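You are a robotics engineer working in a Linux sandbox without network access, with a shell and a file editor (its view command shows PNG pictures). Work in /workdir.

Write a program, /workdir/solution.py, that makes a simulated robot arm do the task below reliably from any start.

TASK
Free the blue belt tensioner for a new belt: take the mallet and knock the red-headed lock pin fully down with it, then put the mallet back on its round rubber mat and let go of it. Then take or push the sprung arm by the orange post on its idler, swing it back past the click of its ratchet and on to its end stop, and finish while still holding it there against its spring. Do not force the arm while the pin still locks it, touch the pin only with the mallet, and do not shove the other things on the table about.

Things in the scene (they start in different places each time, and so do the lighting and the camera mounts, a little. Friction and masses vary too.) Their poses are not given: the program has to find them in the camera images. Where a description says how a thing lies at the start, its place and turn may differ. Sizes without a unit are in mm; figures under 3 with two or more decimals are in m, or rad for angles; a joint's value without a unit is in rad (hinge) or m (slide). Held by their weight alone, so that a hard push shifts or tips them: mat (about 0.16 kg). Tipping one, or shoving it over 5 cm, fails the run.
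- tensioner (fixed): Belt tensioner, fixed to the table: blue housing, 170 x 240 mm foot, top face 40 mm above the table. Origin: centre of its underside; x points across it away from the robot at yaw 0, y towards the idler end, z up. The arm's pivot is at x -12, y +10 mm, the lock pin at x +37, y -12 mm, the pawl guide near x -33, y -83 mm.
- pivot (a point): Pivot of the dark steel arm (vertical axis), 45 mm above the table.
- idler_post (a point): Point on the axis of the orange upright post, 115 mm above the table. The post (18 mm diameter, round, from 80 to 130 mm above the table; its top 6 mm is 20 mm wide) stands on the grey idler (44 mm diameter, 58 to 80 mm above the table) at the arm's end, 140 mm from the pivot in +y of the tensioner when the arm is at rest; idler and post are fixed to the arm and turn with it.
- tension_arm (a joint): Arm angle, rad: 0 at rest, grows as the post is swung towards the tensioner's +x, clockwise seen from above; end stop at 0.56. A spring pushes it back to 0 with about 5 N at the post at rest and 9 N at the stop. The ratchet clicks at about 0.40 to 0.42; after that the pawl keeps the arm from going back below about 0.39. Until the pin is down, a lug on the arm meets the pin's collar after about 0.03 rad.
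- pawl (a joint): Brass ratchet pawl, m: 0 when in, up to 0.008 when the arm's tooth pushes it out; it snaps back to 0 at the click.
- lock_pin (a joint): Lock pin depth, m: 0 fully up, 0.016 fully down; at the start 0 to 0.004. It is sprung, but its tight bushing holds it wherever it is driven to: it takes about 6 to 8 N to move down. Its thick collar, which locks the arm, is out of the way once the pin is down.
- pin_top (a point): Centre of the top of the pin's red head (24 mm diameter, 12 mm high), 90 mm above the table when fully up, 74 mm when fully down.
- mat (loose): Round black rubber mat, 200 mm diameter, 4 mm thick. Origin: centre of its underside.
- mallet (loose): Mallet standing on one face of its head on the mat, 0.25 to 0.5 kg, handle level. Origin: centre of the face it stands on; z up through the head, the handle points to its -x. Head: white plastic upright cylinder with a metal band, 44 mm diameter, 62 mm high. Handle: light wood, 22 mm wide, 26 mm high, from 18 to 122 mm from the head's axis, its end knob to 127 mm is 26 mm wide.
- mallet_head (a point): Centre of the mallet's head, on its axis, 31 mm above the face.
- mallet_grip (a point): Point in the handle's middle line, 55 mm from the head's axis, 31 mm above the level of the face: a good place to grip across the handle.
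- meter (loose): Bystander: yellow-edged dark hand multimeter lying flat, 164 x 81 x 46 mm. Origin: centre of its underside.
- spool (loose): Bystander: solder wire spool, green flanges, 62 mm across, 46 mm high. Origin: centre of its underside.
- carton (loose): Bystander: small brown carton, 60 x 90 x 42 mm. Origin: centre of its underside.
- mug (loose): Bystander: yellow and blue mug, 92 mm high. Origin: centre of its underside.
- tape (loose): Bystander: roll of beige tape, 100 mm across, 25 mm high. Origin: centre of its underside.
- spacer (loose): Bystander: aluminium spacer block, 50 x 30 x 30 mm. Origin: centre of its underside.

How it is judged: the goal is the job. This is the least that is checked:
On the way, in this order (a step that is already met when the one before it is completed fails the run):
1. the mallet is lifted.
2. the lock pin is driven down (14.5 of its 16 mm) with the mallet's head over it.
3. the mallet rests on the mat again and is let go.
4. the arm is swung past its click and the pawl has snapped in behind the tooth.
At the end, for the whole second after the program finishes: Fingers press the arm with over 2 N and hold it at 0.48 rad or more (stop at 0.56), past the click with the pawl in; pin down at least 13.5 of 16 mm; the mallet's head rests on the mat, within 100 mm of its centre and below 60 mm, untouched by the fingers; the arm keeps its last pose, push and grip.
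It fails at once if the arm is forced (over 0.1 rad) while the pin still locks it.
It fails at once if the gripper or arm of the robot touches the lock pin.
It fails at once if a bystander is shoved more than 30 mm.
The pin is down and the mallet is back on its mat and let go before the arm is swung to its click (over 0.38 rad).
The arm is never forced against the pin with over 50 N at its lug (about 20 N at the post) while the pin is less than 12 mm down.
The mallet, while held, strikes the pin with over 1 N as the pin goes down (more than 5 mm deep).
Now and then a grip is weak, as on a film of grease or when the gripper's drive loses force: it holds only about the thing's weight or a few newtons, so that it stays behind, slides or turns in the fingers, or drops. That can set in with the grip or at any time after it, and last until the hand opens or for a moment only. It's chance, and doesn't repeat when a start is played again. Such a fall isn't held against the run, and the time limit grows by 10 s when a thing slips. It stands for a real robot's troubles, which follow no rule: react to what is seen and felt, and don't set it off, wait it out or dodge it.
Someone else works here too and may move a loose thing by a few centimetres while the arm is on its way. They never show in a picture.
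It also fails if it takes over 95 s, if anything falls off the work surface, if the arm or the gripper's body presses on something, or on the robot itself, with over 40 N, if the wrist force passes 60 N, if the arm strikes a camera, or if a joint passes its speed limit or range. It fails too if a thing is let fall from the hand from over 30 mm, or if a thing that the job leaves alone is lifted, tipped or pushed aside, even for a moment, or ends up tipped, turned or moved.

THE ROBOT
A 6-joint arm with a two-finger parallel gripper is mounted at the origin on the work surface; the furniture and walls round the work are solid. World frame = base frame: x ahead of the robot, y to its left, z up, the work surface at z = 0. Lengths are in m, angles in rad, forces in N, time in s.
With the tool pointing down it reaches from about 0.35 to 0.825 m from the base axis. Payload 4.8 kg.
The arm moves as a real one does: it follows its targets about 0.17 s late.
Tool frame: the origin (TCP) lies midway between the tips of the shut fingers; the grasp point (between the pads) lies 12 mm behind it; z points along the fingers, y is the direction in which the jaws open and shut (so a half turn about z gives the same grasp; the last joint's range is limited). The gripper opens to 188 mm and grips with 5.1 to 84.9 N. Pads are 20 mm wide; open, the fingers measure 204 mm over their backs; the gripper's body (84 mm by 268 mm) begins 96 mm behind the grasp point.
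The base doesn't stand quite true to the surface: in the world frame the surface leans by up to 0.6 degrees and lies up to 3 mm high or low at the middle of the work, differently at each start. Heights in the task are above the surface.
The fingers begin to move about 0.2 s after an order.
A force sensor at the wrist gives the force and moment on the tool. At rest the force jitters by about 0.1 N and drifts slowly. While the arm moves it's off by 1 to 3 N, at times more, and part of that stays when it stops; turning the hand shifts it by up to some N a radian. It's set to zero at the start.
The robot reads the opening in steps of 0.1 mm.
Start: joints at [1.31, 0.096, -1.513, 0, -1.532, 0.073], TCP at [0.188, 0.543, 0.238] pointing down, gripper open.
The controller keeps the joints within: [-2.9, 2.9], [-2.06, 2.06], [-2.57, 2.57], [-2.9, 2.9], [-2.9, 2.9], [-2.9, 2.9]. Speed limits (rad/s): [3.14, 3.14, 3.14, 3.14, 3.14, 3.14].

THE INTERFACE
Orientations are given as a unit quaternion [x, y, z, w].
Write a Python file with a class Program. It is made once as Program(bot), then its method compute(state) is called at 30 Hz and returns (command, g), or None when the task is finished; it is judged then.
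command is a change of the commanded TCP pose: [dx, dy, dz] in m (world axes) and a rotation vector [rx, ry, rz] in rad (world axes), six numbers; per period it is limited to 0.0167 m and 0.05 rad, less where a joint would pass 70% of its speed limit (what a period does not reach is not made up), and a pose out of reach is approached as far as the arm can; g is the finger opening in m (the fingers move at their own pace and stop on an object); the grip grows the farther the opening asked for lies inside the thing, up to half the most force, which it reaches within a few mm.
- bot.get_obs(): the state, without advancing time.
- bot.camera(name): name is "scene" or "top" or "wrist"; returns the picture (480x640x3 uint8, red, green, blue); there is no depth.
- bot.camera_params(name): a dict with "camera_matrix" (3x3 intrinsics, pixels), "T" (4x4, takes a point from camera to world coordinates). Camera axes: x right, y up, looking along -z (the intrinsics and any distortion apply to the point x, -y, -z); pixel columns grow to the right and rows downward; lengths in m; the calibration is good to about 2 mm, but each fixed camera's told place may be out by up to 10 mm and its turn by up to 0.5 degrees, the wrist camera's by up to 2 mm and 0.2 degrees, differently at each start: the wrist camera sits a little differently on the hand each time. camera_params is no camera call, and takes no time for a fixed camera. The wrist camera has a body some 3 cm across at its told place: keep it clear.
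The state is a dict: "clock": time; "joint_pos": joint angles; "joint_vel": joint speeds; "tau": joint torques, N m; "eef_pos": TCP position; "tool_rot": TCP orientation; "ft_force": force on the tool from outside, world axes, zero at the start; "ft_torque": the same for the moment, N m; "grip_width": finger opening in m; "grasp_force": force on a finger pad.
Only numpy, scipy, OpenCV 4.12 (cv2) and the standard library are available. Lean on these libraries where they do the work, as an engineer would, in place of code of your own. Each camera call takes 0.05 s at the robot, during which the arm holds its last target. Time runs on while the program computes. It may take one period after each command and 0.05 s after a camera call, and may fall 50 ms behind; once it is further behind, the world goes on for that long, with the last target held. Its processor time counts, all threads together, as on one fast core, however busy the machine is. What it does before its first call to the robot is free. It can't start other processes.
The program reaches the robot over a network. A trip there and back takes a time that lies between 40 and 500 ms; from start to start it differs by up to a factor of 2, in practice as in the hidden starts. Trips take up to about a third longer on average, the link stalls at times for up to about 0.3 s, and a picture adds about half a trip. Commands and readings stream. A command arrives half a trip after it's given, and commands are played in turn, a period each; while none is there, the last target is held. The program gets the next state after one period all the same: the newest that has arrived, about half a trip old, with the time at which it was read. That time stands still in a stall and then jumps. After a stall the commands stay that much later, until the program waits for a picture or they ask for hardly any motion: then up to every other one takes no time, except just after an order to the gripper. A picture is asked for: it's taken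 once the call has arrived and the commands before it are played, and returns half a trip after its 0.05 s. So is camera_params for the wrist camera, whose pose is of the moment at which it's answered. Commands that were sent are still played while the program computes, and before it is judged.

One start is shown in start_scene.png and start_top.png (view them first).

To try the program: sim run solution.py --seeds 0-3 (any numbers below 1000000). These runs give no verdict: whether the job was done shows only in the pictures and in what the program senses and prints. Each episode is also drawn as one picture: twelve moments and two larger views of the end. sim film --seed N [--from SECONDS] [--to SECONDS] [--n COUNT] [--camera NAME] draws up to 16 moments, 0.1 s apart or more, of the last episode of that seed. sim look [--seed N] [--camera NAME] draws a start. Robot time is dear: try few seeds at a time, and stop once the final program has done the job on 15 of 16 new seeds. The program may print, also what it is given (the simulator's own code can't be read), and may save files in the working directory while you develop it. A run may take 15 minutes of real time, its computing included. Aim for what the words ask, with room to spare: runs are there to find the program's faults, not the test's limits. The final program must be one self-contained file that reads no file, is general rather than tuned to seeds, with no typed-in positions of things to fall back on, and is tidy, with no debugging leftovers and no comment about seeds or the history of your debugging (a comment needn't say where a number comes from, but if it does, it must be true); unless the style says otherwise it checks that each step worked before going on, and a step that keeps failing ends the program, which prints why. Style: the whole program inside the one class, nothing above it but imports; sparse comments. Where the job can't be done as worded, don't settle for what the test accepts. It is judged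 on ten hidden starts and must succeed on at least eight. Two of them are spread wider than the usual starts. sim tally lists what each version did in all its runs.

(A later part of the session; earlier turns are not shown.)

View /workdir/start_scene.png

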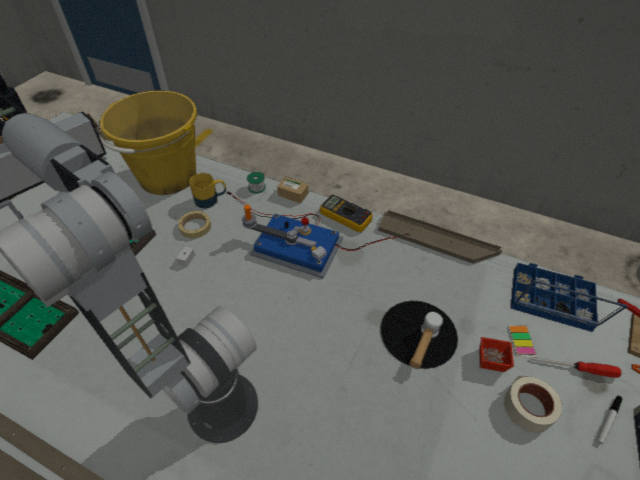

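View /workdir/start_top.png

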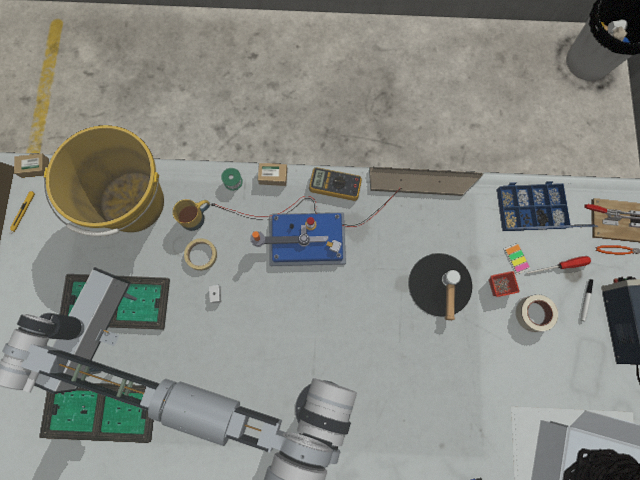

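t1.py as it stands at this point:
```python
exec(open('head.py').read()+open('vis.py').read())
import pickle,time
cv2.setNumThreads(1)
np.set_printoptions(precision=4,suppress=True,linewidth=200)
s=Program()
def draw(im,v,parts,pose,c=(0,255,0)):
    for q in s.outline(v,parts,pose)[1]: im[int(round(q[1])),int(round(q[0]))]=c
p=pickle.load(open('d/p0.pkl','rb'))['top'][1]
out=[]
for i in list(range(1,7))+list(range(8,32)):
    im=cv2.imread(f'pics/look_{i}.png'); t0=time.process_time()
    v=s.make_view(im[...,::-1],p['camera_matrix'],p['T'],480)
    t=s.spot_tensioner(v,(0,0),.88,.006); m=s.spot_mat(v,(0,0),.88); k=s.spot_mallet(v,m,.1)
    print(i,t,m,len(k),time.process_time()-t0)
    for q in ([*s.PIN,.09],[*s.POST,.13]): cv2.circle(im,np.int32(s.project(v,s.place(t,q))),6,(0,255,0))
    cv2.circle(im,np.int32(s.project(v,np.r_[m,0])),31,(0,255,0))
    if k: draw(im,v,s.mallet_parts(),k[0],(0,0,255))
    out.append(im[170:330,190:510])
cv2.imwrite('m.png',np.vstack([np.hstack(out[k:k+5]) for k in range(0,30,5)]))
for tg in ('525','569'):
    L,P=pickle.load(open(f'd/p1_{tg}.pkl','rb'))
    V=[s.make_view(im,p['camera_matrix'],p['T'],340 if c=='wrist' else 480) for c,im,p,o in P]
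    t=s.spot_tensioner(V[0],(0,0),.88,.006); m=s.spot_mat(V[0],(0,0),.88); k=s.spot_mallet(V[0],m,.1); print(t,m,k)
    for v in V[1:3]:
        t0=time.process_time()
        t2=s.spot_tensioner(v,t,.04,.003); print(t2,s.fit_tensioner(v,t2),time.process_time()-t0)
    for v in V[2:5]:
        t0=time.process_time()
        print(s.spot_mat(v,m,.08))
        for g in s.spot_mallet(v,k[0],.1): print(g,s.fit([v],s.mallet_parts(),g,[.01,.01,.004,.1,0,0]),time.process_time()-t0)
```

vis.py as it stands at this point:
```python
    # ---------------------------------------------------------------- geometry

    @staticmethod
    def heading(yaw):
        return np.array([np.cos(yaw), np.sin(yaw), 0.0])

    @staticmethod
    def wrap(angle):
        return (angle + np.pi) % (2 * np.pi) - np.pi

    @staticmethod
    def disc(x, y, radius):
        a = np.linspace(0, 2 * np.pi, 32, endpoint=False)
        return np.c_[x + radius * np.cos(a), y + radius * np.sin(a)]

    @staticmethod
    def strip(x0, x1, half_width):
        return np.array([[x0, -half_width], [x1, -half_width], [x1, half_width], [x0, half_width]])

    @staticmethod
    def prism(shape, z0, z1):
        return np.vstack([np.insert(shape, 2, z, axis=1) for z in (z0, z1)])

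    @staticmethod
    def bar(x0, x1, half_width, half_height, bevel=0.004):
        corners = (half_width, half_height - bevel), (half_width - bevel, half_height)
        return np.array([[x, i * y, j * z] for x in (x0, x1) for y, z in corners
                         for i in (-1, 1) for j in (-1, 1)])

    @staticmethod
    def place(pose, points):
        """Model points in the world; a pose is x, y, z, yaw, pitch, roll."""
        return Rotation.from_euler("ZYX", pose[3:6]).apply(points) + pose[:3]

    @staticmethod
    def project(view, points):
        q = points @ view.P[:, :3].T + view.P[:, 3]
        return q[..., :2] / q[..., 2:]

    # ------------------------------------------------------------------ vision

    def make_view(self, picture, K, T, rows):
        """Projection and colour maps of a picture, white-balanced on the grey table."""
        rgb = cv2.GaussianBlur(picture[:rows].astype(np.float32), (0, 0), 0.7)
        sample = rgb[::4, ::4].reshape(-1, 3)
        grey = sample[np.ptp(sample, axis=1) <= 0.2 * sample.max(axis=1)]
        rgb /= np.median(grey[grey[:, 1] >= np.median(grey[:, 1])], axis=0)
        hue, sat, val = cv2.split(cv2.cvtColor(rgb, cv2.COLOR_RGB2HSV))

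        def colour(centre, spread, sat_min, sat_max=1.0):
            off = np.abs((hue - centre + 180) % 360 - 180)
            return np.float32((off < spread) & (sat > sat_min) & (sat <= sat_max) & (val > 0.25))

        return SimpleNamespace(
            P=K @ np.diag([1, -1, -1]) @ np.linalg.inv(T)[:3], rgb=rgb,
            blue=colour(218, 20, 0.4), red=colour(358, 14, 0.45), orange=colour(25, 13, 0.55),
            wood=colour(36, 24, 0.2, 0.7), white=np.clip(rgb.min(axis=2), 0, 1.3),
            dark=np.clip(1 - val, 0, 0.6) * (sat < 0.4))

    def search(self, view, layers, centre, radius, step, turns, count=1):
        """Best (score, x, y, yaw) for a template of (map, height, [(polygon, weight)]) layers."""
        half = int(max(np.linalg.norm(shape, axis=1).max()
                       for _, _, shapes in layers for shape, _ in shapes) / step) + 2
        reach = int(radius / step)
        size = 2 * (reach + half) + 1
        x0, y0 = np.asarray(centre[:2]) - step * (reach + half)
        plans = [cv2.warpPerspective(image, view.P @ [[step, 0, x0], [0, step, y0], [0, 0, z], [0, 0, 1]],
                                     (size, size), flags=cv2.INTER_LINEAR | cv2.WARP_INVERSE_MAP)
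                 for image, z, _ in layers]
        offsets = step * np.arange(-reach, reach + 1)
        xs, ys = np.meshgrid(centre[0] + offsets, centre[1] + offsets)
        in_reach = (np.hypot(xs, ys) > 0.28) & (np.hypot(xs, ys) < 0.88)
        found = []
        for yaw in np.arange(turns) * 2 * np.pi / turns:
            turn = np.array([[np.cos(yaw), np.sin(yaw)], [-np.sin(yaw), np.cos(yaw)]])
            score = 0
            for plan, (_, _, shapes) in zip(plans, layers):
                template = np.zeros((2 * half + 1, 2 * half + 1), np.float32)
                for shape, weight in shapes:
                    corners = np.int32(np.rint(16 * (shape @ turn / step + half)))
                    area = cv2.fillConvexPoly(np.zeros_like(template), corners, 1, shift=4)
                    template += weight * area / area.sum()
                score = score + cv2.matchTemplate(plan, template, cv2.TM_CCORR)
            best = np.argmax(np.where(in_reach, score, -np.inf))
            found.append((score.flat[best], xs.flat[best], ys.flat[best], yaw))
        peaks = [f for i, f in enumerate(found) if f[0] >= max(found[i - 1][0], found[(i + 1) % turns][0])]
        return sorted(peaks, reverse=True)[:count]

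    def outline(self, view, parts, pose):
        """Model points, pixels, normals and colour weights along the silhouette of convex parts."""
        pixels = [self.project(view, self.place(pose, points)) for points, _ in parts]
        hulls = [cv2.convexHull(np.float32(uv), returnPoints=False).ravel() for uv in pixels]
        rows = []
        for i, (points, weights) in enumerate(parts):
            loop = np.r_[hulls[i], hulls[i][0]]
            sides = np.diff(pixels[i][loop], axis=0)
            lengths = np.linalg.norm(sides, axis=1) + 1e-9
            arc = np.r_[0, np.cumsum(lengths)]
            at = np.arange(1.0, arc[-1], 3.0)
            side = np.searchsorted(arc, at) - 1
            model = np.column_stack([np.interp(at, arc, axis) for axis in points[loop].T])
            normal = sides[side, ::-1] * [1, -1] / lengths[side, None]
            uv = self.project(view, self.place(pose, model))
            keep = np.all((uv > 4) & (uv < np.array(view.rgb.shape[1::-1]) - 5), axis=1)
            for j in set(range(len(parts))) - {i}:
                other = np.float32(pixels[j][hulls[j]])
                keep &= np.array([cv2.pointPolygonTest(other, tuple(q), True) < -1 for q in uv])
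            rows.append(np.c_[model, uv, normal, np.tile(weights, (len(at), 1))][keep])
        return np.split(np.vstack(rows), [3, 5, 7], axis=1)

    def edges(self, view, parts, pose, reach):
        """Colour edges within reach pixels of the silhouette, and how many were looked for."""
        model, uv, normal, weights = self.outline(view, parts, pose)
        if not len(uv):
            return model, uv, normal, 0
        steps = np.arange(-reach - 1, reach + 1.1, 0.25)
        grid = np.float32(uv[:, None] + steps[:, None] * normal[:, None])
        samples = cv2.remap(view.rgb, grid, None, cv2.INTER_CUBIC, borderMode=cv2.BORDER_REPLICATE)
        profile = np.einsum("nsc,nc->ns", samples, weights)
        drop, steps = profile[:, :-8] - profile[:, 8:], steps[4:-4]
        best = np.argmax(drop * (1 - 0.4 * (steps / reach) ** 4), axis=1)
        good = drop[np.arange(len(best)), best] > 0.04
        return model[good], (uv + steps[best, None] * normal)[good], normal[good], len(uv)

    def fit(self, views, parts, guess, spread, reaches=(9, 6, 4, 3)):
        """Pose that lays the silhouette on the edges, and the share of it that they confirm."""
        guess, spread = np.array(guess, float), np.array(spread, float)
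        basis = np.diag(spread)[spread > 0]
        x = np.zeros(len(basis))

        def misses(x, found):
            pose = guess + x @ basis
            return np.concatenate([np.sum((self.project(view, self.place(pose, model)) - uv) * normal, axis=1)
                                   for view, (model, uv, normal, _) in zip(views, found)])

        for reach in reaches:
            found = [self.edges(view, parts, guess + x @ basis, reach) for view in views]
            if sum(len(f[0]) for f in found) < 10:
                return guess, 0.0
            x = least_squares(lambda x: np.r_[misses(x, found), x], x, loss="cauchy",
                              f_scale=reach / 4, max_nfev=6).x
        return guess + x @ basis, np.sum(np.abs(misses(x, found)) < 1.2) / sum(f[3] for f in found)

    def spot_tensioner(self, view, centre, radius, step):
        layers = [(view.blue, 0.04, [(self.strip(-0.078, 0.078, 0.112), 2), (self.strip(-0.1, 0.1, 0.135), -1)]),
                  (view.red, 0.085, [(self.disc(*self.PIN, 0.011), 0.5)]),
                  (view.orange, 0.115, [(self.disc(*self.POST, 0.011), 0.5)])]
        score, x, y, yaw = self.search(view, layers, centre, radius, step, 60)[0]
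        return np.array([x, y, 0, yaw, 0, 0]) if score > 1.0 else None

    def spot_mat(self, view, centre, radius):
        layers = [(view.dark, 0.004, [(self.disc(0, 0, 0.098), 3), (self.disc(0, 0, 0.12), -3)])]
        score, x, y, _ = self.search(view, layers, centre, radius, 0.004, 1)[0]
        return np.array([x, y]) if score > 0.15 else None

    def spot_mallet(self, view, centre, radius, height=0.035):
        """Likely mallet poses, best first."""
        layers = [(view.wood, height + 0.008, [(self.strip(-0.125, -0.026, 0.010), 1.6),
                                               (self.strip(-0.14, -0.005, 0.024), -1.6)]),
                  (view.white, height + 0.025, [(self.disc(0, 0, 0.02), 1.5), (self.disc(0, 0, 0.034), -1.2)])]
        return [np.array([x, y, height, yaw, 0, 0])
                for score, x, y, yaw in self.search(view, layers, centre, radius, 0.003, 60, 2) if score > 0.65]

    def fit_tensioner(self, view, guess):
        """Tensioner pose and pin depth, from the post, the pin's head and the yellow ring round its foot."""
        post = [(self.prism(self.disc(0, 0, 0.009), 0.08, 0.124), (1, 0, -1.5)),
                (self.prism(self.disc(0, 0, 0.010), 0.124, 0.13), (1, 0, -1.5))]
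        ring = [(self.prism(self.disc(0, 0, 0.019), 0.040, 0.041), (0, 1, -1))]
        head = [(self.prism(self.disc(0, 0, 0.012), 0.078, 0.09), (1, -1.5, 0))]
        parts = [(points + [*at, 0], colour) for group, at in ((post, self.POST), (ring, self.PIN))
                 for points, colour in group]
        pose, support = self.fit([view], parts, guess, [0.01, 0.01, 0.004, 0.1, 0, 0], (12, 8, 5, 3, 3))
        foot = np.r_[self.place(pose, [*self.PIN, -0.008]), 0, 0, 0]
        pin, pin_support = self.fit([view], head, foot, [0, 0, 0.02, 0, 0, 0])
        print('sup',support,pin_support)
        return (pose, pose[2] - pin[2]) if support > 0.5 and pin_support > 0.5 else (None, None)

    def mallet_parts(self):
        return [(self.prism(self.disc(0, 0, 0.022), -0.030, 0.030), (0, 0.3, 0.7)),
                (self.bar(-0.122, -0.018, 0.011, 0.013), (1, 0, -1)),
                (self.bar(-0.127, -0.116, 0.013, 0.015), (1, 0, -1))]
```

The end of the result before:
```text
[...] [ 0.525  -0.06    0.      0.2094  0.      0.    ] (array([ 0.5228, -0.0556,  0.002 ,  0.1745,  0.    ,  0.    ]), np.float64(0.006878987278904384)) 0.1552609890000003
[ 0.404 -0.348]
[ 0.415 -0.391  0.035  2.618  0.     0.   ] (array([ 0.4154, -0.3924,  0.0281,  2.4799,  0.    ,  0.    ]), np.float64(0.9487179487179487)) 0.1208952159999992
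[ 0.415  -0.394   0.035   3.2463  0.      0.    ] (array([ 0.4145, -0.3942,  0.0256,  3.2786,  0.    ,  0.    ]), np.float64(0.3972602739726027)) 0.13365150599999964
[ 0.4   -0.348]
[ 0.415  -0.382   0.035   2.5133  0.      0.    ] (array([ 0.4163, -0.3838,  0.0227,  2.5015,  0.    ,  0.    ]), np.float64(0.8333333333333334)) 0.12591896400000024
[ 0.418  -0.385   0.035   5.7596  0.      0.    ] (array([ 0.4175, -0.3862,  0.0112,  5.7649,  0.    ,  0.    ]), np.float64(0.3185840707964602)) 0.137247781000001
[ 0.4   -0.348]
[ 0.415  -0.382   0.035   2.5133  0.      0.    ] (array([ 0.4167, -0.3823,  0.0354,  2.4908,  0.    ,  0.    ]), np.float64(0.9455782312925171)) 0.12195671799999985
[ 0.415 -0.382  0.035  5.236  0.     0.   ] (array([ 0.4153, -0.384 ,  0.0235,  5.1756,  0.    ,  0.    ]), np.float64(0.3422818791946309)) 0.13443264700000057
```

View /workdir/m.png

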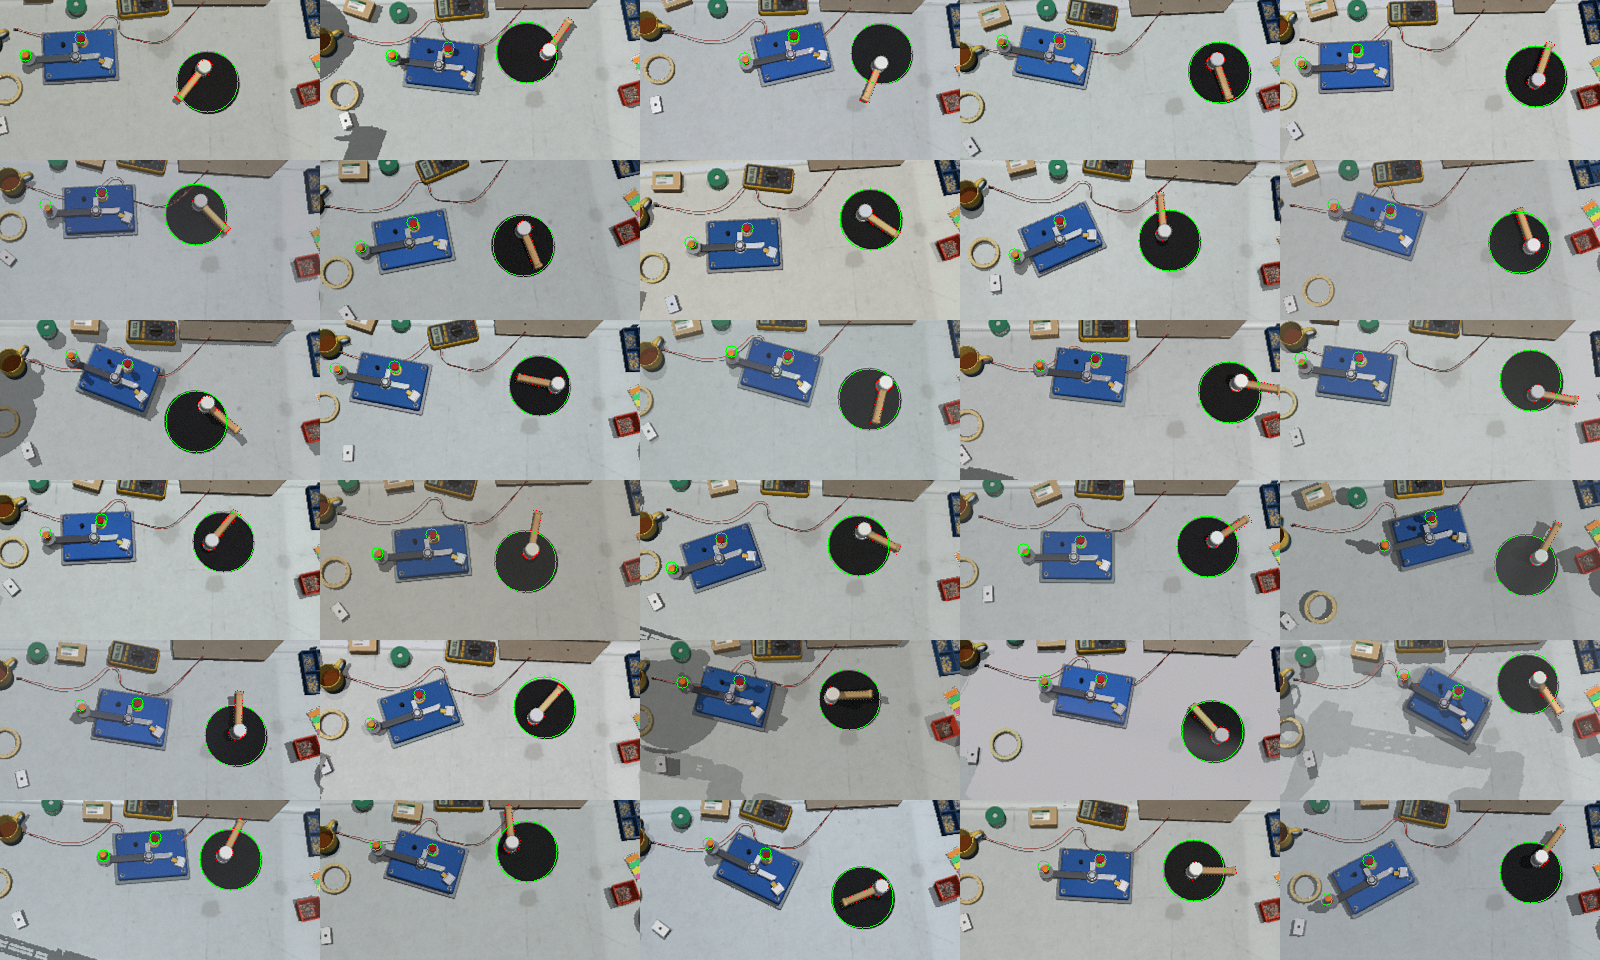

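```bash
cd /workdir; cat > t2.py <<'E'
exec(open('head.py').read()+open('vis.py').read())
import pickle,time
np.set_printoptions(precision=4,suppress=True,linewidth=200)
s=Program(); out=[]
for tg in ('525','569'):
    L,P=pickle.load(open(f'd/p1_{tg}.pkl','rb'))
    V=[s.make_view(im,p['camera_matrix'],p['T'],340 if c=='wrist' else 480) for c,im,p,o in P]
    t=s.spot_tensioner(V[0],(0,0),.88,.006); t=s.spot_tensioner(V[1],t,.04,.003); t,_=s.fit_tensioner(V[1],t)
    vs=V[1:4] if tg=='525' else V[1:3]
    post = [(s.prism(s.disc(0, 0, 0.009), 0.08, 0.124), (1, 0, -1.5)),(s.prism(s.disc(0, 0, 0.010), 0.124, 0.13), (1, 0, -1.5))]
    head = [(s.prism(s.disc(0, 0, 0.012), 0.078, 0.09), (1, -1.5, 0))]
    ims=[cv2.resize(P[i][1][...,::-1],None,fx=3,fy=3,interpolation=cv2.INTER_CUBIC) for i in (1,2)]
    for n,pt,at in [('post',post,s.POST),('head',head,s.PIN)]+[('ring%g'%r,[(s.prism(s.disc(0,0,r),.04,.041),(0,1,-1))],s.PIN) for r in (.018,.019,.02,.021)]:
        x,su=s.fit(vs,pt,np.r_[s.place(t,[*at,0]),0,0,0],[.02,.02,.02,0,0,0],(10,8,6,4,3,3)); print(n,x[:3],su)
        if n in('post','head','ring0.02'):
          for im,v in zip(ims,vs):
            for q in s.outline(v,pt,x)[1]: cv2.circle(im,np.int32(q*3+1.5),1,(0,255,0))
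    out.append(np.hstack([ims[0][200:750,450:1300],ims[1][150:700,0:900]]))
    m=s.spot_mat(V[0],(0,0),.88); k=s.spot_mallet(V[3],m,.1)[0]
    print('mallet',s.fit(V[2:5],s.mallet_parts(),k,[.02,.02,.02,.1,0,0]))
    for vv in (V[2:3],V[3:4],V[4:5],V[2:5]): print('mat',s.fit(vv,[(s.prism(s.disc(0,0,.1),0,.004),(-1,0,0))],np.r_[s.spot_mat(V[3],m,.05),0,0,0,0],[.02,.02,.02,0,0,0]))
cv2.imwrite('m.png',np.vstack(out))
E
python3 t2.py
```

View /workdir/m.png

```text
sup 0.5394736842105263 0.6666666666666666
post [0.5494 0.2359 0.0064] 0.5263157894736842
head [0.5459 0.0665 0.0006] 0.4752475247524752
ring0.018 [0.5468 0.0665 0.0066] 0.5798319327731093
ring0.019 [0.5463 0.0675 0.0067] 0.472
ring0.02 [0.5472 0.0653 0.01  ] 0.35074626865671643
ring0.021 [0.5495 0.0662 0.0086] 0.24285714285714285
mallet (array([ 0.5179, -0.2234,  0.0353,  4.7073,  0.    ,  0.    ]), np.float64(0.7))
mat (array([ 0.5075, -0.1837, -0.0014,  0.    ,  0.    ,  0.    ]), np.float64(0.8606965174129353))
mat (array([ 0.5055, -0.1811, -0.001 ,  0.    ,  0.    ,  0.    ]), np.float64(0.9685863874345549))
mat (array([ 0.5052, -0.1813,  0.0001,  0.    ,  0.    ,  0.    ]), np.float64(0.9083333333333333))
mat (array([ 0.5055, -0.1813,  0.    ,  0.    ,  0.    ,  0.    ]), np.float64(0.7183544303797469))
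sup 0.6923076923076923 0.8709677419354839
post [0.4852 0.0901 0.0017] 0.7887323943661971
head [ 0.5611 -0.0628  0.0002] 0.5294117647058824
ring0.018 [ 0.5614 -0.0632  0.0056] 0.6428571428571429
ring0.019 [ 0.5612 -0.0638  0.0096] 0.4943820224719101
ring0.02 [ 0.5633 -0.062   0.0032] 0.44086021505376344
ring0.021 [ 0.5637 -0.0604  0.0061] 0.37755102040816324
mallet (array([ 0.4174, -0.3823,  0.0407,  2.4867,  0.    ,  0.    ]), np.float64(0.8015665796344648))
mat (array([ 0.4037, -0.3518,  0.0031,  0.    ,  0.    ,  0.    ]), np.float64(0.6882352941176471))
mat (array([ 0.4026, -0.3498,  0.0022,  0.    ,  0.    ,  0.    ]), np.float64(0.9432989690721649))
mat (array([ 0.4024, -0.3501,  0.0024,  0.    ,  0.    ,  0.    ]), np.float64(0.8811475409836066))
mat (array([ 0.4026, -0.35  ,  0.0025,  0.    ,  0.    ,  0.    ]), np.float64(0.7673267326732673))
```

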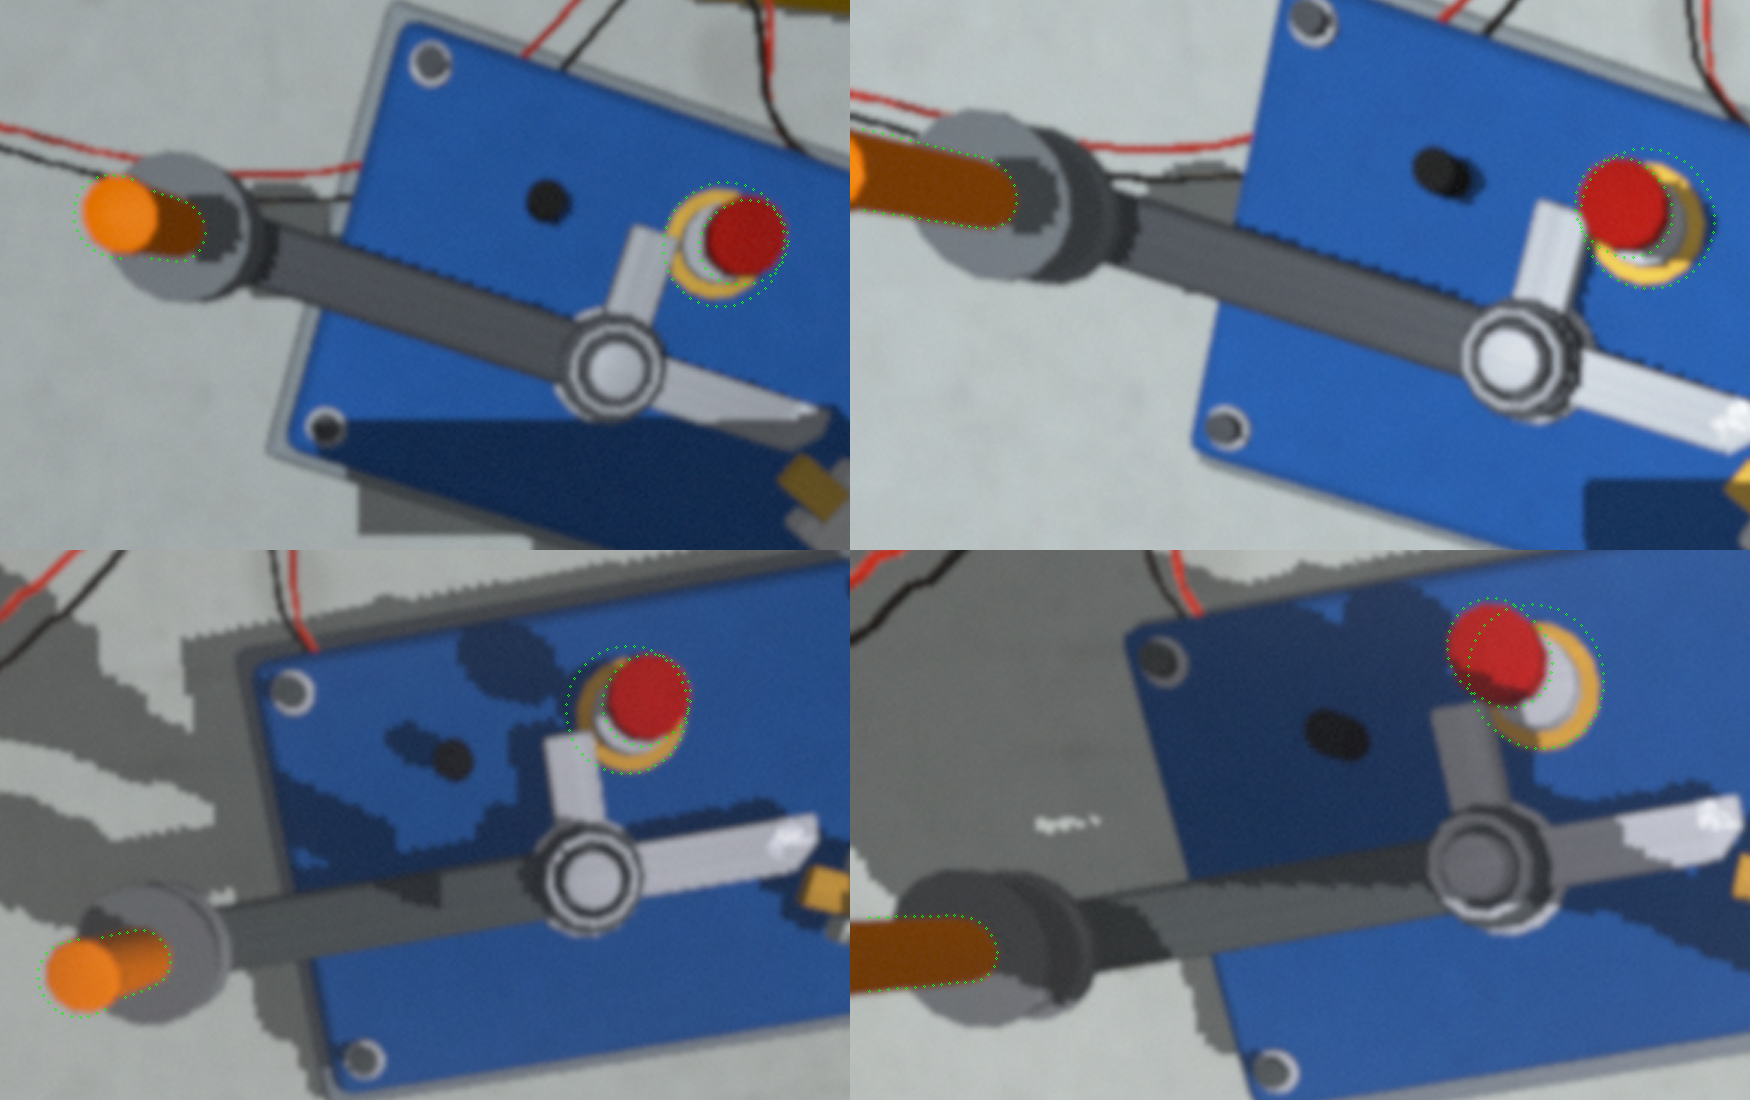

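```bash
cd /workdir; python3 - <<'E'
s=open('vis.py').read()
i=s.index('    def fit_tensioner')
s=s[:i]+'''    def fit_tensioner(self, views, guess):
        """Tensioner pose, from the post and the yellow ring round the pin's foot."""
        parts = [(self.drum(0.009, 0.08, 0.124, 0) + [*self.POST, 0], (1, 0, -1.5)),
                 (self.drum(0.010, 0.124, 0.13, 0.001) + [*self.POST, 0], (1, 0, -1.5)),
                 (self.drum(0.018, 0.042, 0.043, 0) + [*self.PIN, 0], (0, 1, -1))]
        return self.fit(views, parts, guess, [0.01, 0.01, 0.004, 0.1, 0, 0], (10, 8, 5, 3, 3))

    def pin_depth(self, view):
        """Depth of the pin from the offset of its head against the ring, in a slanted view."""
        ring = [(self.drum(0.018, 0.042, 0.043, 0), (0, 1, -1))]
        head = [(self.drum(0.012, 0.078, 0.09, 0.0015), (1, -1.5, 0))]
        axis = np.r_[self.place(self.tensioner, [*self.PIN, 0]), 0, 0, 0]
        foot, ring_support = self.fit([view], ring, axis, [0.005, 0.005, 0, 0, 0, 0])
        pin, support = max((self.fit([view], head, foot - [0, 0, depth, 0, 0, 0], [0, 0, 0.02, 0, 0, 0])
                            for depth in (0.004, 0.014)), key=lambda fit: fit[1])
        print('pin', foot[2] - pin[2], ring_support, support, foot[:3]-axis[:3])
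        return foot[2] - pin[2] if min(support, ring_support) > 0.3 else None

    def mallet_parts(self):
        return [(self.drum(0.022, -0.031, 0.031, 0.003), (0, 0.3, 0.7)),
                (self.bar(-0.122, -0.018, 0.011, 0.013), (1, 0, -1)),
                (self.bar(-0.127, -0.116, 0.013, 0.015), (1, 0, -1))]
'''
a=s.index('    @staticmethod\n    def prism'); b=s.index('    @staticmethod\n    def bar')
s=s[:a]+'''    def drum(self, radius, z0, z1, bevel):
        rims = (radius - bevel, z0), (radius, z0 + bevel), (radius, z1 - bevel), (radius - bevel, z1)
        return np.vstack([np.insert(self.disc(0, 0, r), 2, z, axis=1) for r, z in rims])

'''+s[b:]
s=s.replace('bevel=0.004','bevel=0.005')
open('vis.py','w').write(s)
E
cat >> head.py <<'E'
    PIVOT = (-0.012, 0.010)
    ARM = 0.140
    STOP = 0.56
    GRIP = 0.045
    PAD = 0.012
    OPEN = 0.08
    WRIST_RANGE = 2.82
    RATE = 30

    def __init__(self, bot):
        self.bot = bot
        self.state = bot.get_obs()
        self.opening = self.state["grip_width"]
        self.job = self.run()

    def compute(self, state):
        self.state = state
        try:
            return next(self.job), self.opening
        except StopIteration:
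            return None
        except RuntimeError as reason:
            print("Gave up:", reason)
            return None

E
cat > mot.py <<'E'
    # ------------------------------------------------------------------ motion

    def hand_frame(self):
        """Measured TCP frame, turned over so that z is up; x points to the wrist camera's side."""
        T = np.eye(4)
        T[:3, :3] = Rotation.from_quat(self.state["tool_rot"]).as_matrix() * [1, -1, -1]
        T[:3, 3] = self.state["eef_pos"]
        return T

    def sync(self):
        """Take the measured pose as the commanded one; the arm must be free and at rest."""
        T = self.hand_frame()
        angles = Rotation.from_matrix(T[:3, :3]).as_euler("ZYX")
        unwound = self.state["joint_pos"][0] - self.state["joint_pos"][5]
        angles[0] = unwound + self.wrap(angles[0] - unwound)
        self.target = np.r_[T[:3, 3], angles]

    def reachable_yaw(self, yaw, point):
        bearing = np.arctan2(point[1], point[0])
        return bearing + np.clip(yaw - bearing, -self.WRIST_RANGE, self.WRIST_RANGE)

    def step_to(self, pose):
        turn = Rotation.from_euler("ZYX", pose[3:]) * Rotation.from_euler("ZYX", self.target[3:]).inv()
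        command = np.r_[pose[:3] - self.target[:3], turn.as_rotvec()]
        self.target = pose
        return command

    def ease(self, seconds):
        n = max(2, int(np.ceil(seconds * self.RATE)))
        return (1 - np.cos(np.pi * np.arange(1, n + 1) / n)) / 2

    def move(self, point, yaw=None, speed=0.4, accel=1.2, until=None):
        """Straight move with the tool down; returns False if until() cut it short."""
        start = self.target
        change = np.r_[point, start[3] if yaw is None else yaw, 0, 0] - start
        way, turn = np.linalg.norm(change[:3]), np.linalg.norm(change[3:])
        seconds = max(np.pi / 2 * max(way / speed, turn / 1.4, (turn + way / 0.35) / 2.1),
                      np.pi * np.sqrt(max(way / accel, turn / 6) / 2))
        for share in self.ease(seconds):
            if until and until():
                return False
            yield self.step_to(start + share * change)
        return True

    def move_z(self, z, **options):
        return (yield from self.move([*self.target[:2], z], **options))

    def hold(self, seconds, until=None):
        for _ in range(int(seconds * self.RATE)):
            if until and until():
                return False
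            yield np.zeros(6)
        return True

    def catch_up(self, until=None):
        """Wait until the readings show the end of the motion that was sent."""
        end = self.state["clock"] + self.lag
        while self.state["clock"] < end + (0.6 if np.abs(self.state["joint_vel"]).max() > 0.02 else 0):
            if until and until():
                return False
            yield np.zeros(6)
        return True

    def force(self):
        return np.array(self.state["ft_force"])

    def mean_force(self):
        readings = []
        for _ in range(4):
            readings.append(self.force())
            yield np.zeros(6)
        return np.mean(readings, axis=0)

    def look_top(self):
        params = self.bot.camera_params("top")
        return self.make_view(self.bot.camera("top"), params["camera_matrix"], params["T"], 480)

    def look(self, settle=0.35):
        yield from self.hold(settle)
        picture = self.bot.camera("wrist")
        self.state = self.bot.get_obs()
        return self.make_view(picture, self.wrist_matrix, self.hand_frame() @ self.wrist_mount, 340)

E
cat > job.py <<'E'
    def run(self):
        before = self.state["clock"]
        params = self.bot.camera_params("wrist")
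        self.state = self.bot.get_obs()
        self.lag = 1.3 * (self.state["clock"] - before) + 0.25
        print('lag',self.lag)
        self.wrist_matrix, self.wrist_mount = params["camera_matrix"], np.linalg.inv(self.hand_frame()) @ params["T"]
        self.sync()
        top = self.look_top()
        t = self.spot_tensioner(top, (0, 0), 0.88, 0.006)
        mat = self.spot_mat(top, (0, 0), 0.88)
        mal = self.spot_mallet(top, mat, 0.1)[0]
        views=[]
        for y in (.12,-.01):
            yield from self.move(self.place(t,[-.05,y,.2]),self.wrap(t[3]))
            views.append((yield from self.look(.6))); self.sync()
        t=self.spot_tensioner(views[1],t,.04,.003)
        t,su=self.fit_tensioner(views,t); self.tensioner=t; print(t,su)
        [self.pin_depth(v) for v in views]
        self.opening=self.OPEN
        for i in range(2):
            g=mal[:3]-self.GRIP*self.heading(mal[3]); b=np.arctan2(g[1],g[0]); yaw=self.reachable_yaw(b+self.wrap(mal[3]-b),g)
            g=mal[:3]-self.GRIP*self.heading(yaw)
            yield from self.move([*g[:2],.16],yaw)
            v=yield from self.look()
            m,su=self.fit([v],[(self.drum(.1,0,.004,0),(-1,0,0))],np.r_[self.spot_mat(v,mat,.08),0,0,0,0],[.02,.02,.004,0,0,0]); print('mat',m,su)
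            mal,su=max((self.fit([v],self.mallet_parts(),k,[.01,.01,.0005,.1,0,0]) for k in self.spot_mallet(v,mal,.1,m[2]+.035)),key=lambda f:f[1]); print(mal,su)
        g=mal[:3]-self.GRIP*self.heading(yaw)-[0,0,self.PAD]
        yield from self.move(g,yaw,speed=.2)
        yield from self.look()
        self.opening=0
        yield from self.hold(.8)
        def inhand(v):
            T=self.hand_frame(); w=SimpleNamespace(P=v.P@T,rgb=v.rgb)
            r=self.fit([w],self.mallet_parts(),[self.GRIP,0,self.PAD,0,0,0],[.01,.003,.01,.03,.2,.02]); print('held',r,self.state['clock'],self.state['grip_width'],self.state['grasp_force'],self.force(),T[:3,:3].T@self.state['ft_torque']); return r[0]
        inhand((yield from self.look()))
        yield from self.move_z(.14)
        h=inhand((yield from self.look()))
        pin=self.place(t,[*self.PIN,.074]); y2=self.reachable_yaw(yaw,pin)
        at=pin-self.GRIP*self.heading(y2)+[0,0,.019]
        yield from self.move([*at[:2],.14],y2)
        yield from self.move_z(at[2]+.03)
        inhand((yield from self.look()))
        for d in np.arange(.006,-.012,-.002):
            f0=yield from self.mean_force(); rec=[]
            w=lambda: rec.append((self.state['eef_pos'][2]-at[2],self.force()[2]-f0[2]))
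            yield from self.move_z(at[2]+d,until=w); yield from self.hold(.2,w); yield from self.move_z(at[2]+.03,until=w); yield from self.catch_up(w)
            rec=np.array(rec); print('knock',d,rec[:,0].min(),rec[:,1].max()); print(np.round(rec[rec[:,0]<.024].T*[[1e3],[1]],1))
            inhand((yield from self.look(0)))
            if rec[:,1].max()>28: break
        yield from self.move_z(.15)
        yield from self.move([*(at+.12*self.heading(y2+np.pi/2))[:2],.15])
        self.pin_depth((yield from self.look()))
        yield from self.move([*g[:2],.15],yaw)
        yield from self.move(g,speed=.15); yield from self.catch_up(); self.opening=self.OPEN
        yield from self.hold(.6); yield from self.move_z(.2)
        def pose(a,z,off=0):
            yaw=self.wrap(t[3])-a
            return np.r_[self.place(t,[*self.PIVOT,z])+self.ARM*self.heading(yaw+np.pi/2)+off*self.heading(yaw),yaw-np.pi/2,0,0]
        self.opening=.05
        p=pose(0,.2); yield from self.move(p[:3],p[3])
        v=yield from self.look(); self.pin_depth(v); print(self.fit_tensioner([v],t))
        yield from self.move(pose(0,.1)[:3],speed=.15); yield from self.look()
        f0=yield from self.mean_force()
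        yield from self.move(pose(0,.1,.015)[:3])
        def rep(a):
            e=self.state['eef_pos']-self.place(t,[*self.PIVOT,0]); 
            ang=self.wrap(t[3]+np.pi/2-np.arctan2(e[1],e[0]))-np.arctan(.015/.14)
            f=self.hand_frame()[:3,:3].T@(self.force()-f0)
            self.n=getattr(self,'n',0)+1
            if self.n%5==0: print('%.2f %.3f %.3f'%(self.state['clock'],a,ang),f.round(1),self.state['grip_width'],round(self.state['grasp_force'],1))
            return -f[1]
        for u in self.ease(3):
            yield self.step_to(pose(.5*u,.1,.015)); rep(.5*u)
        a=.5
        while a<.64 and rep(a)<14:
            a+=.0007; yield self.step_to(pose(a,.1,.015))
        for _ in range(75):
            yield np.zeros(6); rep(a)
        yield from self.look()

E
cat > dev.py <<'E'


import pickle as _pk
np.set_printoptions(precision=4, suppress=True, linewidth=220)
_Base = Program
class _Bot:
    def __init__(s, bot): s.b = bot; s.pics = []
    def __getattr__(s, k): return getattr(s.b, k)
class Program(_Base):
    def __init__(s, bot):
        super().__init__(bot); s._log = []; s._pics = []; s._tag = '%.4f' % bot.camera_params('top')['T'][2, 3]
    def make_view(s, im, K, T, rows):
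        s._pics.append((im, K, T, rows, dict(s.state))); return super().make_view(im, K, T, rows)
    def compute(s, st):
        try: r = super().compute(st)
        except Exception:
            import traceback; print(traceback.format_exc()); r = None
        s._log.append(dict(st, target=getattr(s, 'target', None), g=s.opening))
        if r is None or (st['clock'] > 93 and not hasattr(s, '_late')):
            s._late = 1; _pk.dump((s._log, s._pics), open('d/r%s.pkl' % s._tag, 'wb')); print('log', s._tag)
        return r
E
cat head.py job.py mot.py vis.py dev.py > try.py; sim run try.py --seeds 0
```

```text
seed 0: ran (65.1 s, 1.12 s of it while the program computed)
  peaks (forces smoothed over 0.04 s; joint_speed as a share of its limit): {'wrist_N': 15.51, 'joint_speed': 0.32}
  printed:
    lag 0.46670999999999996
    [0.5164 0.0892 0.003  5.9757 0.     0.    ] 0.6736111111111112
    pin 0.0027354382517922986 0.6842105263157895 0.8709677419354839 [ 0.0007 -0.0009  0.    ]
    pin 0.010172551919810738 0.9230769230769231 0.6551724137931034 [-0.0005  0.0001  0.    ]
    mat [ 0.5062 -0.1802 -0.0001  0.      0.      0.    ] 0.905
    [ 0.5187 -0.2229  0.0348  4.7083  0.      0.    ] 0.975609756097561
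    mat [ 0.5065 -0.1795 -0.0002  0.      0.      0.    ] 0.895
    [ 0.519  -0.2222  0.0348  4.7089  0.      0.    ] 0.983739837398374
    held (array([ 0.0455, -0.0001,  0.0132,  0.0126,  0.003 ,  0.0049]), np.float64(1.0)) 14.1167 0.02184 42.41162359714508 [-0.1166 -1.6019 -2.1424] [-0.0072 -0.1163 -0.0163]
    held (array([ 0.0455, -0.0001,  0.0129,  0.011 ,  0.0048,  0.0037]), np.float64(1.0)) 15.7 0.02184 42.41210460662842 [ 0.1422 -1.1546 -6.4384] [-0.0091  0.123  -0.0105]
    held (array([ 0.0454, -0.0001,  0.0117,  0.0128,  0.0064,  0.0068]), np.float64(0.9202898550724637)) 18.0167 0.02184 42.41122484207153 [-0.3302 -0.6916 -6.3857] [-0.0167  0.1644 -0.0153]
    knock 0.006 0.0074120268979363385 6.156454106945813
    [[23.4 19.7 17.3 14.3 11.1  9.8  9.5  9.1  8.4  7.9  7.7  7.4  7.4  7.4  7.4  7.5  7.8  8.6 11.  15.3 17.1 20.9 23.6]
     [ 1.2  0.6 -0.2 -1.  -1.3  3.9  6.   6.2  5.8  5.6  5.6  5.7  5.1  5.3  5.2  2.9 -1.7 -3.2 -3.6 -1.4  0.1  0.7  0.8]]
    held (array([ 0.0453, -0.0001,  0.0117,  0.0137,  0.0075,  0.0079]), np.float64(0.9057971014492754)) 20.2667 0.02184 42.411977648735046 [-0.0407 -0.8558 -6.2273] [ 0.0005  0.1416 -0.0125]
    knock 0.004 0.007174938829910771 6.509025114746549
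    [[21.3 17.5 14.9 11.9  9.7  8.3  7.4  7.4  7.3  7.3  7.2  7.2  7.2  7.2  7.6  8.7 11.4 14.  18.4 20.7 22.6]
     [-0.6 -0.  -0.7 -1.  -0.7 -0.7  4.   5.   6.5  6.4  5.9  5.7  5.6  3.3 -1.  -3.3 -2.2 -0.9  0.6  1.1  1.4]]
    held (array([ 0.0453, -0.0001,  0.0117,  0.0138,  0.0074,  0.008 ]), np.float64(0.9057971014492754)) 22.5167 0.02184 42.41224765777588 [-0.1227 -0.752  -6.2615] [-0.0202  0.1276  0.0086]
    knock 0.002 0.00466401227716691 7.2266236534359996
    [[21.9 19.9 14.3 11.7  8.4  7.1  6.7  6.5  5.9  5.3  4.8  4.7  4.7  4.7  4.7  4.8  5.4  8.3 11.  14.9 19.4 20.9 23.9]
     [-0.1  0.3 -0.5 -1.  -1.1  2.8  6.   7.2  6.7  6.   5.7  5.7  5.2  5.2  5.2 -0.1 -2.5 -2.5 -1.7  0.3  0.9  1.   0.7]]
    held (array([ 0.0454, -0.0001,  0.0116,  0.0134,  0.0054,  0.0067]), np.float64(0.8985507246376812)) 24.8083 0.02184 42.41143226623535 [-0.3018 -1.0868 -6.1782] [-0.0082  0.1165 -0.0151]
    knock 0.0 0.0028414989897045523 7.269405043361736
    [[21.1 19.  13.9 10.3  8.   4.9  4.3  4.4  4.2  3.7  3.   2.8  2.9  2.9  2.9  3.2  3.6  7.3 10.3 13.3 18.2 22.1]
     [-0.1 -0.6 -0.3 -0.8 -1.3 -0.5  4.9  5.8  7.3  6.7  6.1  5.8  5.4  5.6  3.  -1.1 -2.4 -3.  -2.2  0.1  0.4  0.9]]
    held (array([ 0.0453, -0.0001,  0.0118,  0.0137,  0.0059,  0.0068]), np.float64(0.9057971014492754)) 27.3 0.02184 42.41205632686615 [-0.0353 -1.3463 -6.6202] [-0.0247  0.1178 -0.0073]
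    knock -0.002 0.0008770301904317823 7.857894170853319
    [[20.  17.8 12.5  7.8  4.9  3.   2.5  2.4  2.2  1.5  1.1  0.9  0.9  0.9  0.9  1.2  3.   6.3  9.5 13.8 18.7 21.2]
     [ 0.8 -0.  -0.9 -1.5 -1.7  0.9  5.2  7.9  7.8  7.3  7.   6.3  5.7  5.8  4.7 -1.8 -3.2 -1.4 -0.4  0.7  1.5  1.9]]
    held (array([ 0.0454, -0.0001,  0.0118,  0.0135,  0.0055,  0.0069]), np.float64(0.9057971014492754)) 29.5833 0.02184 42.41180598735809 [-0.1398 -1.216  -6.4408] [ 0.0022  0.1214 -0.0121]
    knock -0.004 -0.001191015067895776 8.111070080912187
    [[22.  16.5 13.3  9.7  6.7  5.2  4.3  3.2  1.5  0.4  0.3 -0.  -0.5 -1.1 -1.2 -1.1 -1.2 -1.1 -0.4  1.6  4.2  8.5 12.9 18.  20.6 23.9]
     [ 0.3 -0.  -1.2 -1.8 -0.9 -0.5  0.1  0.9  0.2  5.7  7.7  8.1  7.4  6.7  6.1  6.1  5.8  2.6 -1.8 -2.8 -2.4 -0.3  0.1  1.3  1.5  1.7]]
    held (array([ 0.0453, -0.0001,  0.0117,  0.0142,  0.0077,  0.0081]), np.float64(0.9057971014492754)) 31.9583 0.02184 42.4121367931366 [ 0.012  -1.1089 -6.303 ] [ 0.0061  0.1092 -0.014 ]
    knock -0.006 -0.001971479464498882 12.498545868857533
    [[19.1 14.4  9.9  5.8  2.5  0.  -1.3 -1.6 -1.7 -1.9 -1.9 -2.  -2.  -2.  -2.  -1.9 -1.8 -0.6  1.2  5.   9.6 15.2 19.1 22.3]
     [ 1.3  0.5 -0.6 -2.  -1.7 -1.6  3.3  6.4  7.9 10.5 12.  12.4 12.5 12.5 12.4  9.3  5.8 -2.3 -2.6 -1.4  1.3  1.1  1.6  2.4]]
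    held (array([ 0.0453, -0.0001,  0.0118,  0.014 ,  0.0076,  0.0081]), np.float64(0.9057971014492754)) 34.2917 0.02184 42.41235315799713 [-0.0214 -1.2008 -6.2769] [-0.0145  0.1144 -0.0153]
    knock -0.008 -0.0021995192547334813 17.413279913963624
    [[20.4 15.5 10.6  5.   2.1 -1.5 -1.9 -1.9 -2.1 -2.1 -2.2 -2.2 -2.2 -2.2 -2.2 -2.  -1.8 -1.1  1.6  4.5 10.4 14.9 18.9 22.1]
     [ 0.7  0.2 -0.4 -0.6 -0.9 -0.9  8.7 12.1 15.4 16.9 17.  17.4 17.2 17.3 16.3 11.2  4.4 -2.6 -3.4 -2.   0.4  0.3  0.9  1.7]]
    held (array([ 0.0454, -0.0002,  0.0117,  0.0128,  0.0065,  0.0052]), np.float64(0.8985507246376812)) 36.6083 0.02184 42.411582469940186 [ 0.0804 -0.9619 -6.2839] [ 0.0054  0.1311 -0.0222]
    knock -0.01 -0.002680434032763579 22.608516548165195
    [[21.3 16.6 10.6  5.9  2.7 -1.7 -2.  -2.1 -2.4 -2.4 -2.5 -2.7 -2.7 -2.7 -2.6 -2.6 -2.6 -2.4 -1.7 -0.9  1.7  7.  11.5 14.8 18.9 22.7]
     [ 1.4  0.2 -1.1 -1.6 -2.1 -0.3  9.9 16.2 20.5 21.9 22.6 21.6 21.3 21.3 21.4 21.1 18.  12.6 -0.7 -2.9 -2.6  0.1  0.3  1.9  2.5  2.5]]
    held (array([ 0.0454, -0.0005,  0.012 ,  0.0076, -0.0022,  0.0032]), np.float64(0.8905109489051095)) 39.025 0.02184 42.44961977005005 [ 0.2141 -0.9118 -6.4108] [ 0.0016  0.1368 -0.0133]
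    pin 0.015950936189208453 0.7272727272727273 0.8857142857142857 [ 0.001  -0.0001  0.    ]
    pin 0.01741879123561494 0.7857142857142857 0.5625 [ 0.003 -0.     0.   ]
    (array([0.5194, 0.0893, 0.0031, 5.9769, 0.    , 0.    ]), np.float64(0.7285714285714285))
    50.70 0.004 -0.107 [-0.1 -0.   0.6] 0.050024 0.0
    50.73 0.015 -0.107 [-0.8 -0.5  1.1] 0.050024 0.0
    51.03 0.033 -0.003 [ 0.3 -0.1  0.1] 0.050024 0.0
    51.20 0.058 0.009 [ 0.2 -0.1 -0.2] 0.050024 0.0
    51.36 0.089 0.011 [-0.1 -0.2 -0.4] 0.050024 0.0
    51.53 0.125 0.020 [-0.1 -0.3 -0.2] 0.050024 0.0
    51.70 0.164 0.025 [-0.7 -1.6 -0.1] 0.050024 0.5
    51.85 0.207 0.042 [-0.9 -5.3  0.6] 0.050024 2.7
    52.02 0.250 0.076 [-1.4 -6.1  0.9] 0.050024 2.8
    52.19 0.293 0.113 [-1.9 -6.2  0.5] 0.050024 3.0
    52.36 0.336 0.147 [-1.  -7.4  1.2] 0.050128 3.4
    52.53 0.375 0.192 [-0.8 -7.2  1.7] 0.050128 3.6
    52.68 0.411 0.230 [-1.6 -7.4  0.8] 0.050128 3.7
    52.87 0.442 0.276 [-2.2 -7.9  1.3] 0.050128 3.9
    53.02 0.467 0.313 [-1.4 -8.3  1.2] 0.050128 4.0
    53.19 0.485 0.351 [-1.9 -8.2  1.7] 0.050128 4.0
    53.36 0.496 0.384 [-1.8 -9.2  0.9] 0.050128 4.2
    53.52 0.500 0.410 [-1.2 -8.7  1.2] 0.050128 4.3
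    53.66 0.503 0.428 [-2.1 -9.3  0.6] 0.050128 4.4
    53.83 0.506 0.447 [-0.8 -8.7  0.8] 0.050128 4.1
    54.00 0.510 0.457 [-1.6 -8.8  0.7] 0.050128 4.2
    54.16 0.513 0.461 [-1.6 -8.7  1.1] 0.050128 4.2
    54.33 0.517 0.464 [-1.7 -8.9  0.9] 0.050128 4.2
    54.48 0.520 0.468 [-1.8 -8.9  1. ] 0.050128 4.2
    54.67 0.524 0.471 [-1.6 -9.3  0.9] 0.050128 4.2
    54.83 0.527 0.475 [-1.8 -9.1  0.8] 0.050128 4.2
    55.00 0.531 0.478 [-1.6 -9.4  0.8] 0.050128 4.2
    55.17 0.534 0.481 [-1.7 -9.1  0.6] 0.050128 4.3
    55.33 0.538 0.485 [-1.8 -9.1  0.8] 0.050128 4.3
    55.49 0.541 0.488 [-1.8 -9.2  0.7] 0.050128 4.3
    55.67 0.545 0.492 [-1.8 -9.1  0.8] 0.050128 4.3
    55.83 0.548 0.495 [-1.9 -9.4  0.5] 0.050128 4.3
    55.99 0.552 0.498 [-1.7 -9.2  0.7] 0.050128 4.3
    56.17 0.555 0.502 [-1.7 -9.3  0.4] 0.050128 4.3
    56.32 0.559 0.505 [-1.8 -9.2  0.1] 0.050128 4.3
    56.50 0.562 0.509 [-1.7 -9.   0.4] 0.050128 4.4
    56.66 0.566 0.512 [-2.  -9.2  0.5] 0.050128 4.4
    56.83 0.569 0.516 [-1.6 -9.2  0.8] 0.050128 4.4
    56.99 0.573 0.519 [-1.5 -9.6  0.8] 0.050128 4.4
    57.17 0.576 0.522 [-1.9 -9.4  0.5] 0.050128 4.4
    57.32 0.580 0.525 [-1.7 -9.6  0.8] 0.050128 4.4
    57.50 0.583 0.529 [-2.1 -9.4  0.4] 0.050128 4.4
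    57.66 0.587 0.532 [-1.6 -9.5  0.5] 0.050128 4.5
    57.83 0.590 0.536 [-1.9 -9.5  0.7] 0.050128 4.5
    57.99 0.594 0.539 [-2.2 -9.6  0.4] 0.050128 4.5
    58.16 0.597 0.543 [-1.9 -9.7  0.6] 0.050128 4.5
    58.33 0.601 0.546 [-2.  -9.9  0.6] 0.050128 4.5
    58.49 0.604 0.549 [-2.  -9.8  0.5] 0.050128 4.5
    58.66 0.608 0.553 [-2.3 -9.9  0.5] 0.050128 4.5
    58.83 0.611 0.556 [-2.5 -9.8  0.3] 0.050128 4.5
    58.99 0.615 0.558 [ -2.1 -10.    0.4] 0.050128 4.5
    59.17 0.618 0.562 [-2.  -9.7  0.3] 0.050128 4.6
    59.33 0.622 0.565 [-2.  -9.9  0.2] 0.050128 4.6
    59.50 0.625 0.569 [-1.9 -9.7  0.3] 0.050128 4.6
    59.66 0.629 0.572 [ -2.3 -10.1   0.2] 0.050128 4.6
    59.83 0.632 0.575 [-2.1 -9.8  0.2] 0.050128 4.6
    60.00 0.636 0.579 [-2.3 -9.6  0. ] 0.050128 4.6
    60.17 0.639 0.582 [-2.4 -9.5 -0.1] 0.050128 4.6
    60.37 0.640 0.586 [ -2.2 -10.1   0.1] 0.050128 4.7
    60.53 0.640 0.589 [ -2.2 -10.3   0.1] 0.050128 4.9
    60.70 0.640 0.589 [ -1.8 -10.7   0.4] 0.050128 5.2
    60.87 0.640 0.589 [ -1.7 -10.7   0.5] 0.050128 5.2
    61.02 0.640 0.589 [ -1.6 -10.7   0.7] 0.050128 5.2
    61.19 0.640 0.589 [ -1.6 -10.7   0.6] 0.050128 5.2
    61.37 0.640 0.589 [ -1.6 -10.7   0.5] 0.050128 5.2
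    61.52 0.640 0.589 [ -1.6 -10.9   0.6] 0.050128 5.2
    61.70 0.640 0.589 [ -1.7 -10.8   0.5] 0.050128 5.2
    61.87 0.640 0.589 [ -1.6 -10.8   0.5] 0.050128 5.2
    62.02 0.640 0.589 [ -1.7 -10.8   0.5] 0.050128 5.2
    62.20 0.640 0.589 [ -1.7 -10.8   0.5] 0.050128 5.2
    62.37 0.640 0.589 [ -1.6 -10.8   0.6] 0.050128 5.2
    62.53 0.640 0.589 [ -1.6 -10.9   0.6] 0.050128 5.2
    62.68 0.640 0.589 [ -1.7 -10.8   0.6] 0.050128 5.2
    log 1.5280
seed 0 drawn, picture: /workdir/pics/film_4_0.png
1 run
```

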